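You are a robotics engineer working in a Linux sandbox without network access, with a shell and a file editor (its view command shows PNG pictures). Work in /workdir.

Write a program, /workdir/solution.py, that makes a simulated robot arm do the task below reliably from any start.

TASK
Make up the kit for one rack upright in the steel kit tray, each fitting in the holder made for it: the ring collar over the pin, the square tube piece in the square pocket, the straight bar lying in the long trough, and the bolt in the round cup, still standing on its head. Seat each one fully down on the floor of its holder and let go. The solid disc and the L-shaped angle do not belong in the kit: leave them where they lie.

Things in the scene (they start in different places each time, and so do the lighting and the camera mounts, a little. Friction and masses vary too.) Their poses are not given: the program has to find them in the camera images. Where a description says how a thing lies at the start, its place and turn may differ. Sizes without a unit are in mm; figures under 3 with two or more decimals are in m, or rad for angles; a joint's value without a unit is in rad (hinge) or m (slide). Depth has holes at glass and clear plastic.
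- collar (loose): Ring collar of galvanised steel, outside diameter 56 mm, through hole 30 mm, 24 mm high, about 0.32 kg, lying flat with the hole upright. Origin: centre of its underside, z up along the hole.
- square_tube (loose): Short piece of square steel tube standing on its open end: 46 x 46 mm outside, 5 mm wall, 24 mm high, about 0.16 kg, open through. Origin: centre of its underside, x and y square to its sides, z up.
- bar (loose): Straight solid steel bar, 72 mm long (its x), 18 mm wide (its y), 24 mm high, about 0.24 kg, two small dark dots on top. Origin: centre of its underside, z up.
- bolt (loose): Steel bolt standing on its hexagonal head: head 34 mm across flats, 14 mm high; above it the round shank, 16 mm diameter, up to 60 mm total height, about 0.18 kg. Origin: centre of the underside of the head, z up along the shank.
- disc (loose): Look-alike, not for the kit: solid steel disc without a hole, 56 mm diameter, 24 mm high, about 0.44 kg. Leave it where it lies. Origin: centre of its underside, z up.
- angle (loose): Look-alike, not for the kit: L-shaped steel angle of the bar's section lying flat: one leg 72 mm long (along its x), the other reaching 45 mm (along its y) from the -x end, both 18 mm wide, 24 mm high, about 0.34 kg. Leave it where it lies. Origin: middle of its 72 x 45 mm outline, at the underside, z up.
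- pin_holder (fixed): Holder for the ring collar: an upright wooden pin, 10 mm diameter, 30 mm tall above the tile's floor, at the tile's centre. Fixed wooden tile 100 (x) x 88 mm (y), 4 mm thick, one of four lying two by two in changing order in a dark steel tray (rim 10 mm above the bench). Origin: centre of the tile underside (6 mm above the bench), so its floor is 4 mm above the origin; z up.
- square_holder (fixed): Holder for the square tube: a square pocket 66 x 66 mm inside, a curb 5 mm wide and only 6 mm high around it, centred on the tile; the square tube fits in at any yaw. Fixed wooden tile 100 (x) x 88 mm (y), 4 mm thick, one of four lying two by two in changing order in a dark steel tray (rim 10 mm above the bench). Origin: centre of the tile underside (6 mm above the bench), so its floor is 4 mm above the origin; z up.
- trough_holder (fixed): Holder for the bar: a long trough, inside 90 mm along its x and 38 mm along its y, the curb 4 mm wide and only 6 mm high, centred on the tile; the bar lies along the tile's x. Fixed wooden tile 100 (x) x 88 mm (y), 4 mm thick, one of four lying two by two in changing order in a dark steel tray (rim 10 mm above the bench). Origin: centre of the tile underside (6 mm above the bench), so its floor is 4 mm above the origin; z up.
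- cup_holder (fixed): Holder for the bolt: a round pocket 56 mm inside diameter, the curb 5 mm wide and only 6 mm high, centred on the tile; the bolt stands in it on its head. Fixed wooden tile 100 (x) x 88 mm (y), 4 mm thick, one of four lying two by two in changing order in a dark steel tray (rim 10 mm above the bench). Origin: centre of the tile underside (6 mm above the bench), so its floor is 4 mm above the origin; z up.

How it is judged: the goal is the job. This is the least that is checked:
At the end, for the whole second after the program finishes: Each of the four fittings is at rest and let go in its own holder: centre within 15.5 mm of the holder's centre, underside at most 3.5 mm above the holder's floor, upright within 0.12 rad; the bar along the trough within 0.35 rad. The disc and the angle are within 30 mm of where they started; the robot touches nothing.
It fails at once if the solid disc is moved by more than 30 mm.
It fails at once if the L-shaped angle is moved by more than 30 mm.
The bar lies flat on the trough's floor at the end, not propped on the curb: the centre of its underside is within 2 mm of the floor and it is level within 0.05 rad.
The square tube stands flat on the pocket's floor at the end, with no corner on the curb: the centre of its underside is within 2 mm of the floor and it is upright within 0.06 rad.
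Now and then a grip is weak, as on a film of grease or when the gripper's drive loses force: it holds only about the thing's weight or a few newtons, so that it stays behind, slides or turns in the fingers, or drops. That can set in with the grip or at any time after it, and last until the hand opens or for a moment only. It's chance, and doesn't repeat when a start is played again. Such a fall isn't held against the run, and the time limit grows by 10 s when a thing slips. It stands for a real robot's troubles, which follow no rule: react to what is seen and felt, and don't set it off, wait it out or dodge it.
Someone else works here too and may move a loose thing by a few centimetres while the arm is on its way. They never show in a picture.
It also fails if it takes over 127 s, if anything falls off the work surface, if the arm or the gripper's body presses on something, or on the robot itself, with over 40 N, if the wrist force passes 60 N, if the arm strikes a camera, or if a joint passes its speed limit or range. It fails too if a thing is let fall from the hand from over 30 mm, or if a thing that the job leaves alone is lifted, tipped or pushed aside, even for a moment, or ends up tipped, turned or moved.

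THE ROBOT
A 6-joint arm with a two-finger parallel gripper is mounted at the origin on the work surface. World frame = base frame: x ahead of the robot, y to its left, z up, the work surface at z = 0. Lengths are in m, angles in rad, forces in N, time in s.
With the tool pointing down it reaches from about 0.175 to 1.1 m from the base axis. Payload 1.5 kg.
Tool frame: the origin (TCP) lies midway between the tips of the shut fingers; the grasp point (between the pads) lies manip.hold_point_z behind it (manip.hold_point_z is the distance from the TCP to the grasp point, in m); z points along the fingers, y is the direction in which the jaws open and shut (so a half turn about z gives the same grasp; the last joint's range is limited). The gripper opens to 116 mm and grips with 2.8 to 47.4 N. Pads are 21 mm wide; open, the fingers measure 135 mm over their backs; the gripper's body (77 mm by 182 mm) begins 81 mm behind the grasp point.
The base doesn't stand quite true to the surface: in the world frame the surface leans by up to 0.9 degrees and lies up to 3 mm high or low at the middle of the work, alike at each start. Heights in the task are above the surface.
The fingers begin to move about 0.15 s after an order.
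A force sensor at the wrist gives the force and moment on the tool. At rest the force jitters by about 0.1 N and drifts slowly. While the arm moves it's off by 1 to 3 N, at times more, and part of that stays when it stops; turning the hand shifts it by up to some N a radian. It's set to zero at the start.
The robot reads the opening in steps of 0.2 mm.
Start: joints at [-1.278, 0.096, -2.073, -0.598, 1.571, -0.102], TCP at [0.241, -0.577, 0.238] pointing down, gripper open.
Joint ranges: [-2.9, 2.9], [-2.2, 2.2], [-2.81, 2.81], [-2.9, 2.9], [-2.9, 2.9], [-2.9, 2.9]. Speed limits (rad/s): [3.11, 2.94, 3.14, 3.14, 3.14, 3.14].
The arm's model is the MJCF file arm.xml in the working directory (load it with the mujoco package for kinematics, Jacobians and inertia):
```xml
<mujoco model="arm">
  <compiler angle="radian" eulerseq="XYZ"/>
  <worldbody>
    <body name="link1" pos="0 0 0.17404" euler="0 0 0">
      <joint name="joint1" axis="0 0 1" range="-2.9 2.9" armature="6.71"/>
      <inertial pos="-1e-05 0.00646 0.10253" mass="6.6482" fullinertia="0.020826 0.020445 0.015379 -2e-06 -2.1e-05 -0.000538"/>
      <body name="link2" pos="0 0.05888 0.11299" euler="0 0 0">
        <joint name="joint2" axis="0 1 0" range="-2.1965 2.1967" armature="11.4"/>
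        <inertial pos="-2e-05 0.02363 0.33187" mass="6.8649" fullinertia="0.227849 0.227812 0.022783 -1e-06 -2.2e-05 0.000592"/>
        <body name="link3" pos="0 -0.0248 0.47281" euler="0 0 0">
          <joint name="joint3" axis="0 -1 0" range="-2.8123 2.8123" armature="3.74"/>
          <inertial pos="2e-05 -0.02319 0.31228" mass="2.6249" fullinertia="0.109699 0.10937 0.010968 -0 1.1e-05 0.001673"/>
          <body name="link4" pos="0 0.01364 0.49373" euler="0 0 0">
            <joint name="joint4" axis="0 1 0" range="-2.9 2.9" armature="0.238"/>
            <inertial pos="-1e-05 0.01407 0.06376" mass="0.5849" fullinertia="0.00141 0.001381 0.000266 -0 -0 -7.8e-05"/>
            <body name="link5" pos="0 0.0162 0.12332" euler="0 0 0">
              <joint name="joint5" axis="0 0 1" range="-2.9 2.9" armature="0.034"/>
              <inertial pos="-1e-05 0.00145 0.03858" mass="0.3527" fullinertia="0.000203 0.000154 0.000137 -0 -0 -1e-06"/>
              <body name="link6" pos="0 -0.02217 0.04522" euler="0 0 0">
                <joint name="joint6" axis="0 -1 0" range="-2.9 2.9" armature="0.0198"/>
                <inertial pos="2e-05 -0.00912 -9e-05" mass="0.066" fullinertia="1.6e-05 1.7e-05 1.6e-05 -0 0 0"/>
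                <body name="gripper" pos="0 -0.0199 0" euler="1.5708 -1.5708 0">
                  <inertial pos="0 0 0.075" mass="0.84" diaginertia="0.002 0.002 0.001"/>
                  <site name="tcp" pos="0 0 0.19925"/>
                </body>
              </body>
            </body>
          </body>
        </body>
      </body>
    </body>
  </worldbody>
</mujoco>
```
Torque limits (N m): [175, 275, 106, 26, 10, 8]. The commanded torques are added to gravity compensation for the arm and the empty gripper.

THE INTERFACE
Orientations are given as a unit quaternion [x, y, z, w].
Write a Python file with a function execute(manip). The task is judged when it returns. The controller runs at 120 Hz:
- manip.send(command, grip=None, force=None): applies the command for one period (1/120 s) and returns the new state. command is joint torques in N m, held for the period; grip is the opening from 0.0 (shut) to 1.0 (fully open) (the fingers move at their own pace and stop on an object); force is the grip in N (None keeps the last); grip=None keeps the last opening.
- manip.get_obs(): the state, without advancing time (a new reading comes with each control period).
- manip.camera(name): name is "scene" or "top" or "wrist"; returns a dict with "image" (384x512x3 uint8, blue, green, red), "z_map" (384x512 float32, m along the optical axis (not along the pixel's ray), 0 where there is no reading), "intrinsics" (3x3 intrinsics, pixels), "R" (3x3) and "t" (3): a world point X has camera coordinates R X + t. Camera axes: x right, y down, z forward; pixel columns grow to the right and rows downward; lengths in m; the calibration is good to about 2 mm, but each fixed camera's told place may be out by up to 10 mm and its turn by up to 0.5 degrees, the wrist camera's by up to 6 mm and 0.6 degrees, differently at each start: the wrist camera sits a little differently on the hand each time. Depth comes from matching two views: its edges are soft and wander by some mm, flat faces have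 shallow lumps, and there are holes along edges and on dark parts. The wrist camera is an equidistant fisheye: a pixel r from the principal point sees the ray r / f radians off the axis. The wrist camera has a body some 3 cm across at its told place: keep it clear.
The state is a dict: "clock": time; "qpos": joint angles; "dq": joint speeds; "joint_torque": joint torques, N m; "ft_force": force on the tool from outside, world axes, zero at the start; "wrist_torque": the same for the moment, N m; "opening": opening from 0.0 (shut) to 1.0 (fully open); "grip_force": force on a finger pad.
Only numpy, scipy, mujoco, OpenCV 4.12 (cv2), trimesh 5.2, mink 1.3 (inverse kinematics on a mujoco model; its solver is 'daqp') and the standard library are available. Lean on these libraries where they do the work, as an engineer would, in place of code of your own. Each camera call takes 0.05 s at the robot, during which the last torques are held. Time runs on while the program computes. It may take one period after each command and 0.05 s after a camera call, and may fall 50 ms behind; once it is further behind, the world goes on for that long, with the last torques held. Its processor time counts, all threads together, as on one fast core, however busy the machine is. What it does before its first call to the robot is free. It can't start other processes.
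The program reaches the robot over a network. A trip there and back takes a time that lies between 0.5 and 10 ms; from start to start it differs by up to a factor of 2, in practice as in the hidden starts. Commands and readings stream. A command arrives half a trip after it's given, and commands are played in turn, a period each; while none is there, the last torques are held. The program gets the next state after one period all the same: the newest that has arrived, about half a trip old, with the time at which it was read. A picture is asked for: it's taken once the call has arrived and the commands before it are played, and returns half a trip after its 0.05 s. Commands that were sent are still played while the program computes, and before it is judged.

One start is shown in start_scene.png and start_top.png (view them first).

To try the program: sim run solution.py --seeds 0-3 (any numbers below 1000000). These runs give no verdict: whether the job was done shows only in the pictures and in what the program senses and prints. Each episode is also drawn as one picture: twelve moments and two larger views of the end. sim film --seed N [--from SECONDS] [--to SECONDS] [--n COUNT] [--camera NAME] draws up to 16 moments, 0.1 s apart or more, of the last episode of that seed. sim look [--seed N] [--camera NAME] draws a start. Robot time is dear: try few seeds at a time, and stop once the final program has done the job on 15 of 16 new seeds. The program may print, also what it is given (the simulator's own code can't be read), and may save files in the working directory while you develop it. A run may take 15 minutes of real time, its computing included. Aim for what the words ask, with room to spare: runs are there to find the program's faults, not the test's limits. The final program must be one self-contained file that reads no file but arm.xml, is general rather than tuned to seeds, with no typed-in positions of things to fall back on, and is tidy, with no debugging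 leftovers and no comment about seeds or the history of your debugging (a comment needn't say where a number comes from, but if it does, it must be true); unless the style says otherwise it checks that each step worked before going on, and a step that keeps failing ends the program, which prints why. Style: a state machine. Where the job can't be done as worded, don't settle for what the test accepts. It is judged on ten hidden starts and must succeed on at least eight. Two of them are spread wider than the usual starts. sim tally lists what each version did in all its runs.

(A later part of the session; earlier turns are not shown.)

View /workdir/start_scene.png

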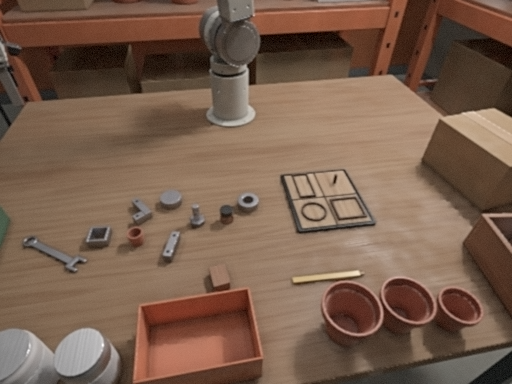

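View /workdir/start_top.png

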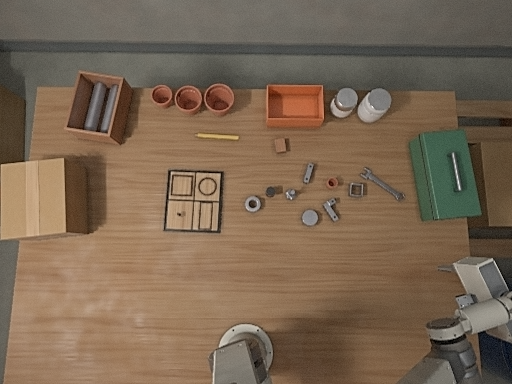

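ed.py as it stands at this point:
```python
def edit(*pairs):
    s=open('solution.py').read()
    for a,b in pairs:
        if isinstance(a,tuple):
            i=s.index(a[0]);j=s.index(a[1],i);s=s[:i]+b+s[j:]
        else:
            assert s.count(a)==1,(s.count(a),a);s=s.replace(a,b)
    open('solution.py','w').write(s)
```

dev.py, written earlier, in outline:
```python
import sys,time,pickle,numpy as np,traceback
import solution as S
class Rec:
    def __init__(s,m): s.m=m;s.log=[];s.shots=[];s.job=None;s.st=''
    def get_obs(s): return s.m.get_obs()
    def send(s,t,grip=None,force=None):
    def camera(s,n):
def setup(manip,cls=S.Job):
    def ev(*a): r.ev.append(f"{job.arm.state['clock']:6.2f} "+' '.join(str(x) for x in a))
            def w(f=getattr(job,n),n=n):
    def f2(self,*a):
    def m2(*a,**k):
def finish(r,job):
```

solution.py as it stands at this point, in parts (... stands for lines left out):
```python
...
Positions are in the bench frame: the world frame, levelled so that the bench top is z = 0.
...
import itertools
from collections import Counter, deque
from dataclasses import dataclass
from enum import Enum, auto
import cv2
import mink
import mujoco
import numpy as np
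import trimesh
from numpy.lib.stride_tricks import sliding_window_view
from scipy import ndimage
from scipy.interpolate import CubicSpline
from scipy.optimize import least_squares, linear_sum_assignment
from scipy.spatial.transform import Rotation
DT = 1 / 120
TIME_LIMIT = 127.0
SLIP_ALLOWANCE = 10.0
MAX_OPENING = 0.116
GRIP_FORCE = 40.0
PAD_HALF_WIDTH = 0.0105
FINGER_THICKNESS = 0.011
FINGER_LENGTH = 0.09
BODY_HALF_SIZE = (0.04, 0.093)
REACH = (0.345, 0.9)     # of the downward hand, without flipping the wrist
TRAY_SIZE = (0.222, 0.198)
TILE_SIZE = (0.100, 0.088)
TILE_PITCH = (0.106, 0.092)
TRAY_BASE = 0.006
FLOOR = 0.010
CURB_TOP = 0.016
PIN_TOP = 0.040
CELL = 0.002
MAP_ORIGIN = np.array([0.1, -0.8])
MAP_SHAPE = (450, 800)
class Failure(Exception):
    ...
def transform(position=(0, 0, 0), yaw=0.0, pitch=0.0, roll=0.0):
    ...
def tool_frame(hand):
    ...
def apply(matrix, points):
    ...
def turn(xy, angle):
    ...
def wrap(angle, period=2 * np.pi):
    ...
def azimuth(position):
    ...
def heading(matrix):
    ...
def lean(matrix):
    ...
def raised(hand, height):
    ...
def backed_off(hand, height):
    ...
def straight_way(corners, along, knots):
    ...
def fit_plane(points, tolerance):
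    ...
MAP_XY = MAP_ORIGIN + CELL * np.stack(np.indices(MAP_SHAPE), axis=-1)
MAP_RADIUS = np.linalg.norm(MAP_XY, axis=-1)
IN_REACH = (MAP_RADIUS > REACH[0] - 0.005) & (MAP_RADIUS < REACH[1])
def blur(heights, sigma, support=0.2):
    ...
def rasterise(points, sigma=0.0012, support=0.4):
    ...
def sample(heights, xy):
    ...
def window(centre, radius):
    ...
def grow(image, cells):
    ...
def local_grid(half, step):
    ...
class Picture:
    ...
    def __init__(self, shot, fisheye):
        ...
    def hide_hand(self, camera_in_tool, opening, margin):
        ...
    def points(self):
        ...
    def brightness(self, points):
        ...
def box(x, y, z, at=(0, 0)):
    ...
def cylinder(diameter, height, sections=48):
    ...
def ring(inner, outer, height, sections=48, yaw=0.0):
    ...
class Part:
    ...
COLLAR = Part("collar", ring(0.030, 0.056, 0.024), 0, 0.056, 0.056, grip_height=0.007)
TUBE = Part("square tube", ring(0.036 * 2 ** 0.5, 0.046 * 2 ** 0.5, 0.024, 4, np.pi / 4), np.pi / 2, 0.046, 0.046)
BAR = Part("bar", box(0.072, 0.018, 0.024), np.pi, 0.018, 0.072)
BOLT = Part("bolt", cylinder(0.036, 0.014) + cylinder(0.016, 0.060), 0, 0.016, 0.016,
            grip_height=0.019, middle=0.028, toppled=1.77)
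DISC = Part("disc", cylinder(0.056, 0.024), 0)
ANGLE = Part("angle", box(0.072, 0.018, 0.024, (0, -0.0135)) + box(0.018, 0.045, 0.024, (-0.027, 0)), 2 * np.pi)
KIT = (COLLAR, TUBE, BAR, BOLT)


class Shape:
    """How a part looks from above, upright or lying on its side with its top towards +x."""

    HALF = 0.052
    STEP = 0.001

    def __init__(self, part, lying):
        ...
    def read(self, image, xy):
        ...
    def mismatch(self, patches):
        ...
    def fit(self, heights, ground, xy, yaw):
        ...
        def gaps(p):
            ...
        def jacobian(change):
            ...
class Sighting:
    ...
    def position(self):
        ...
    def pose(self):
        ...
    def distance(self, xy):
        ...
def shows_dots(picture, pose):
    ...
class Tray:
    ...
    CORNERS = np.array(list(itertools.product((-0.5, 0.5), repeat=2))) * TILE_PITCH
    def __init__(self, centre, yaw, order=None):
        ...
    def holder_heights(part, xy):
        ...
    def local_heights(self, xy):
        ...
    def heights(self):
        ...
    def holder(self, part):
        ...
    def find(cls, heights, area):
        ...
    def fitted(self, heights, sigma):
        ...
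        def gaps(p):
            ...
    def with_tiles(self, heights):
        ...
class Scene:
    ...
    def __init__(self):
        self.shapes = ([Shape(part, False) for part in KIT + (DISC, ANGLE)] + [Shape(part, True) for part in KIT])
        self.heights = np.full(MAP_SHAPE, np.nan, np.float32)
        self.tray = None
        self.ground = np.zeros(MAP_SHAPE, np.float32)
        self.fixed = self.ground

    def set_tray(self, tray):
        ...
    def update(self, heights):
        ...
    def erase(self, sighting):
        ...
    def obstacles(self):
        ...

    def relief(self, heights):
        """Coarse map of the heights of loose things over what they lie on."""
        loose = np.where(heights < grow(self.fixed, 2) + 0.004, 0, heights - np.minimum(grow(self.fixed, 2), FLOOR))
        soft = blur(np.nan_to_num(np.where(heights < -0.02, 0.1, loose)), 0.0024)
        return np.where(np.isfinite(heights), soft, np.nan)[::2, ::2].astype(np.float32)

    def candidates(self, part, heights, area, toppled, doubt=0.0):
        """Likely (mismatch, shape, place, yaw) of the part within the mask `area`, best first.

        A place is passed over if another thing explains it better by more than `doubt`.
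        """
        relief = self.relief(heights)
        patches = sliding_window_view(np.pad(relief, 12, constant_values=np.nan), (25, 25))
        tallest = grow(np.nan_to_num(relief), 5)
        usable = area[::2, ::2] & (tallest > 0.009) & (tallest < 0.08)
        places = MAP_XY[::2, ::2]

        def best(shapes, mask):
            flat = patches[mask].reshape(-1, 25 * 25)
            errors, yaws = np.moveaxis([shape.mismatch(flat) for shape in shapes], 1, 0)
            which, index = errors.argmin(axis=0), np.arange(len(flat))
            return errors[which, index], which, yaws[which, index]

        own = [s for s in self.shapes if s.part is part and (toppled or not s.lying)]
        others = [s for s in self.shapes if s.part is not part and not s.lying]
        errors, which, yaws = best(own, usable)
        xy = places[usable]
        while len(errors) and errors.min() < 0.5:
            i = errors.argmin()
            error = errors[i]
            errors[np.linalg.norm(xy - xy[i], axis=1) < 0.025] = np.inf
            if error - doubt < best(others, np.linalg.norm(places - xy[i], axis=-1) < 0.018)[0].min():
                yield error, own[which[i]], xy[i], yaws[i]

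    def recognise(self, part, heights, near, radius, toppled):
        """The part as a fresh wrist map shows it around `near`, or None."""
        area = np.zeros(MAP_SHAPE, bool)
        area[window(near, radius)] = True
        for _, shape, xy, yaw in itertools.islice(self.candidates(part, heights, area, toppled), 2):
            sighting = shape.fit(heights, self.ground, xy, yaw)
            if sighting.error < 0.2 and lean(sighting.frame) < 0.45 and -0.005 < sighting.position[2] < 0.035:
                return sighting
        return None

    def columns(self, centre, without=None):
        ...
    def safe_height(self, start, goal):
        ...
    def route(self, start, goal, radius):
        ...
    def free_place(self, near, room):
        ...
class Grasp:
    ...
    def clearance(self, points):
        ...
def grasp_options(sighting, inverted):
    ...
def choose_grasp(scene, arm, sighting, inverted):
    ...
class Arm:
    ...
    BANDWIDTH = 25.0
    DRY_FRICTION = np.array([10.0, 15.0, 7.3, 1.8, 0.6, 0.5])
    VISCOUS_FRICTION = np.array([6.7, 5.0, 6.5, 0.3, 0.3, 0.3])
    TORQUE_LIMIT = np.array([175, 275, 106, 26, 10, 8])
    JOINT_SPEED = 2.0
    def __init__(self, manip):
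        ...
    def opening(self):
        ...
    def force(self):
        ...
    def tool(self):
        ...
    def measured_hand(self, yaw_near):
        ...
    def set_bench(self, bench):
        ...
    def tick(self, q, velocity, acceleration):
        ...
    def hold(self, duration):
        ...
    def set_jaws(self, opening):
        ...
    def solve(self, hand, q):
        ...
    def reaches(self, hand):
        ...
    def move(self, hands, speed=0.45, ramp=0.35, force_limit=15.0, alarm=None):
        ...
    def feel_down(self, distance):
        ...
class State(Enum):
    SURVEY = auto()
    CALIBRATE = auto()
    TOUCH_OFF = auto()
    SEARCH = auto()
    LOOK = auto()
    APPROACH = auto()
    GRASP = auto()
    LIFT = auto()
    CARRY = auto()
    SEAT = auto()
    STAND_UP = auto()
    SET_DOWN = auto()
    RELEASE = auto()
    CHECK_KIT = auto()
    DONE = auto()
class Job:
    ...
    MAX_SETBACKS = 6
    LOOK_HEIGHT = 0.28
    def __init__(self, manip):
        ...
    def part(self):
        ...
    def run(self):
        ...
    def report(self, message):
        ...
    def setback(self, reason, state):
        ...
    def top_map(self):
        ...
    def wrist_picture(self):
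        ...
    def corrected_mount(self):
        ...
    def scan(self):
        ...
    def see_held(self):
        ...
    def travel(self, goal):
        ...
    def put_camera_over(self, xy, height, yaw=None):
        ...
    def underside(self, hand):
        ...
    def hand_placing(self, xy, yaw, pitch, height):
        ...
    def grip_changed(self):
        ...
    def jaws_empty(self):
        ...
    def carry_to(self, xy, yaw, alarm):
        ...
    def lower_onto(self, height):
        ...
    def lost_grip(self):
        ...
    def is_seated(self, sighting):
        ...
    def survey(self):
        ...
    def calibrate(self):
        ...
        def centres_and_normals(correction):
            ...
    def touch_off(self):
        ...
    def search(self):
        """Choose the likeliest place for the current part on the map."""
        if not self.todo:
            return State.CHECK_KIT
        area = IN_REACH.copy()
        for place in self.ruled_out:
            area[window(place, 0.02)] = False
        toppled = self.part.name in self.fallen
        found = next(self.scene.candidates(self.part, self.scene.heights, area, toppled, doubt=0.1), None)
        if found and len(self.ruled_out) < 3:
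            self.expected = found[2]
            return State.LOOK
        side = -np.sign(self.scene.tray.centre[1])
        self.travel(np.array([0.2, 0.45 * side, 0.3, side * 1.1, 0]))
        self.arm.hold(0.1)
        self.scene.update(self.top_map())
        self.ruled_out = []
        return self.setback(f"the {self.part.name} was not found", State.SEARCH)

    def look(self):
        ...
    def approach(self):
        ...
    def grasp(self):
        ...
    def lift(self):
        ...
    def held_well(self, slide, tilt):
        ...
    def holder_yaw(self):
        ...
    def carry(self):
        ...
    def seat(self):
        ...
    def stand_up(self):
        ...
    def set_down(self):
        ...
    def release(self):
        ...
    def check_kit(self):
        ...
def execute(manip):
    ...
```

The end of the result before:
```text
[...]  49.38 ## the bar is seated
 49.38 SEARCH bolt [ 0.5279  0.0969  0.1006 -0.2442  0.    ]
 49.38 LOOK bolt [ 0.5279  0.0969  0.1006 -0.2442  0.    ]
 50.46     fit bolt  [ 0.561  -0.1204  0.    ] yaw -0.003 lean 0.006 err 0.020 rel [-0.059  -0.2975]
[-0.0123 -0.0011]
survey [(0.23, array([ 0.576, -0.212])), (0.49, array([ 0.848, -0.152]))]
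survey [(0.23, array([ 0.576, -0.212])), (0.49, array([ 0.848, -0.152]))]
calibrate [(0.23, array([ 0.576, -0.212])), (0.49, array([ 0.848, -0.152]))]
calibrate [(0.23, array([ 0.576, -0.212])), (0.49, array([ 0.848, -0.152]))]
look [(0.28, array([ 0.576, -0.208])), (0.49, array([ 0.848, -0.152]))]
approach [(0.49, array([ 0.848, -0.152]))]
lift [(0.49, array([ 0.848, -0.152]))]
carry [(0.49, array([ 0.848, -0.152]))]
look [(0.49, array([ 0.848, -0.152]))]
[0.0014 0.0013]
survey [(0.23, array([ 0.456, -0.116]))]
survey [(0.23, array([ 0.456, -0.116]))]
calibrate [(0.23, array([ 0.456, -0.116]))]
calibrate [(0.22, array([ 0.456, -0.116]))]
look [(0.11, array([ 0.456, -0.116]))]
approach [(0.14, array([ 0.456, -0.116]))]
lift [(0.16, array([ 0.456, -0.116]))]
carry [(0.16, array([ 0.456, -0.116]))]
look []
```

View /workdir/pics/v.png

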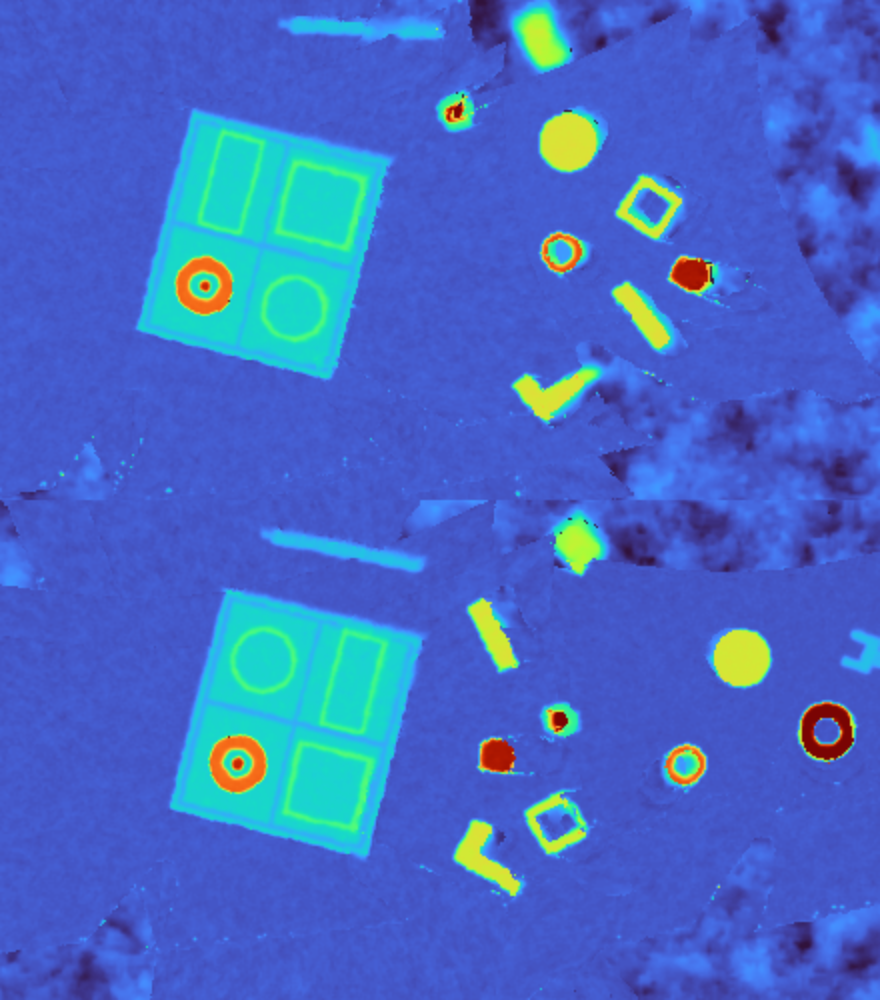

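```bash
cd /workdir; python - <<'E'
from ed import edit
edit(
("toppled, doubt=0.0):","toppled, rivals, doubt=0.0):"),
("if another thing explains","if one of the rivals explains"),
("others = [s for s in self.shapes if s.part is not part and not s.lying]","others = [s for s in self.shapes if s.part in rivals and s.part is not part and not s.lying]"),
("self.candidates(part, heights, area, toppled), 2)","self.candidates(part, heights, area, toppled, KIT + DECOYS), 2)"),
("area, toppled, doubt=0.1)","area, toppled, DECOYS, 0.1)"),
("KIT = (COLLAR, TUBE, BAR, BOLT)\n","KIT = (COLLAR, TUBE, BAR, BOLT)\nDECOYS = (DISC, ANGLE)\n"),
("([Shape(part, False) for part in KIT + (DISC, ANGLE)] + [Shape(part, True) for part in KIT])","[Shape(part, False) for part in KIT + DECOYS] + [Shape(part, True) for part in KIT]"),
)
E
cat >> dev.py <<'E'
_sd=S.shows_dots
def dots(picture,pose):
    patch=np.c_[S.local_grid(0.001,0.001).reshape(-1,2),np.full(9,0.024)]
    r=_sd(picture,pose);print('dots',r,[int(picture.brightness(S.apply(pose,patch+(x,0,0)))) for x in np.linspace(-.032,.032,17)]);return r
S.shows_dots=dots
E
cat > dev_topple.py <<'E'
import sys;sys.path.insert(0,'/workdir')
import dev,solution as S
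from collections import deque
class J(S.Job):
    done=set()
    def approach(self):
        if self.part not in self.done:
            self.inverted=True;self.fallen.add(self.part.name)
        return super().approach()
    def stand_up(self):
        self.done.add(self.part);return super().stand_up()
def execute(manip):
    r,job=dev.setup(manip,J);job.todo=deque([S.BOLT,S.BAR,S.TUBE]);job.check_kit=lambda:S.State.DONE
    dev.finish(r,job)
E
mv data/r* old;  sim run dev_topple.py --seeds 6; cat data/r*.txt
```

```text
seed 6: ran (13.13 s, 0.23 s of it while the program computed)
  peaks (forces smoothed over 0.04 s; joint_speed as a share of its limit): {'wrist_N': 14.87, 'joint_speed': 0.64}
  printed:
    Traceback (most recent call last):
      File "/workdir/dev.py", line 38, in finish
        try: job.run();job.report('complete')
             ~~~~~~~^^
      File "/workdir/solution.py", line 834, in run
        state = getattr(self, state.name.lower())()
      File "/workdir/dev.py", line 22, in w
        r.st=n;ev(n.upper(),job.todo[0].name if job.todo else '',job.arm.hand);return f()
                                                                                      ~^^
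      File "/workdir/dev_topple.py", line 7, in approach
        if self.part not in self.done:
           ^^^^^^^^^^^^^^^^^^^^^^^^^^
    TypeError: argument of type 'function' is not iterable
    
    tag 21878089 mount [-0.0004 -0.0017  0.0034] [-0.0047  0.003   0.    ] bench [0.009  0.0014 1.    ] 0.002118893844045429
seed 6 drawn, picture: /workdir/pics/film_12_6.png
1 run
  0.00 SURVEY bolt [ 0.2408 -0.5762  0.2377 -1.175   0.0016]
  0.23 CALIBRATE bolt [ 0.2408 -0.5762  0.2377 -1.175   0.0016]
  4.92 TOUCH_OFF bolt [0.5279 0.1727 0.1504 1.8879 0.0017]
  9.07     stopped [0.5593 0.2825 0.0066 0.4683 0.    ] [-8.9057 -3.4898 13.707 ] under None
  9.64 SEARCH bolt [0.5596 0.2825 0.07   0.4675 0.    ]
  9.64 LOOK bolt [0.5596 0.2825 0.07   0.4675 0.    ]
 11.46     fit bolt  [ 0.471  -0.2218  0.0004] yaw 0.000 lean 0.007 err 0.040 rel [ 0.0238 -0.4204]
 11.46 APPROACH bolt [ 0.4176 -0.2661  0.1006  0.4675  0.    ]
```

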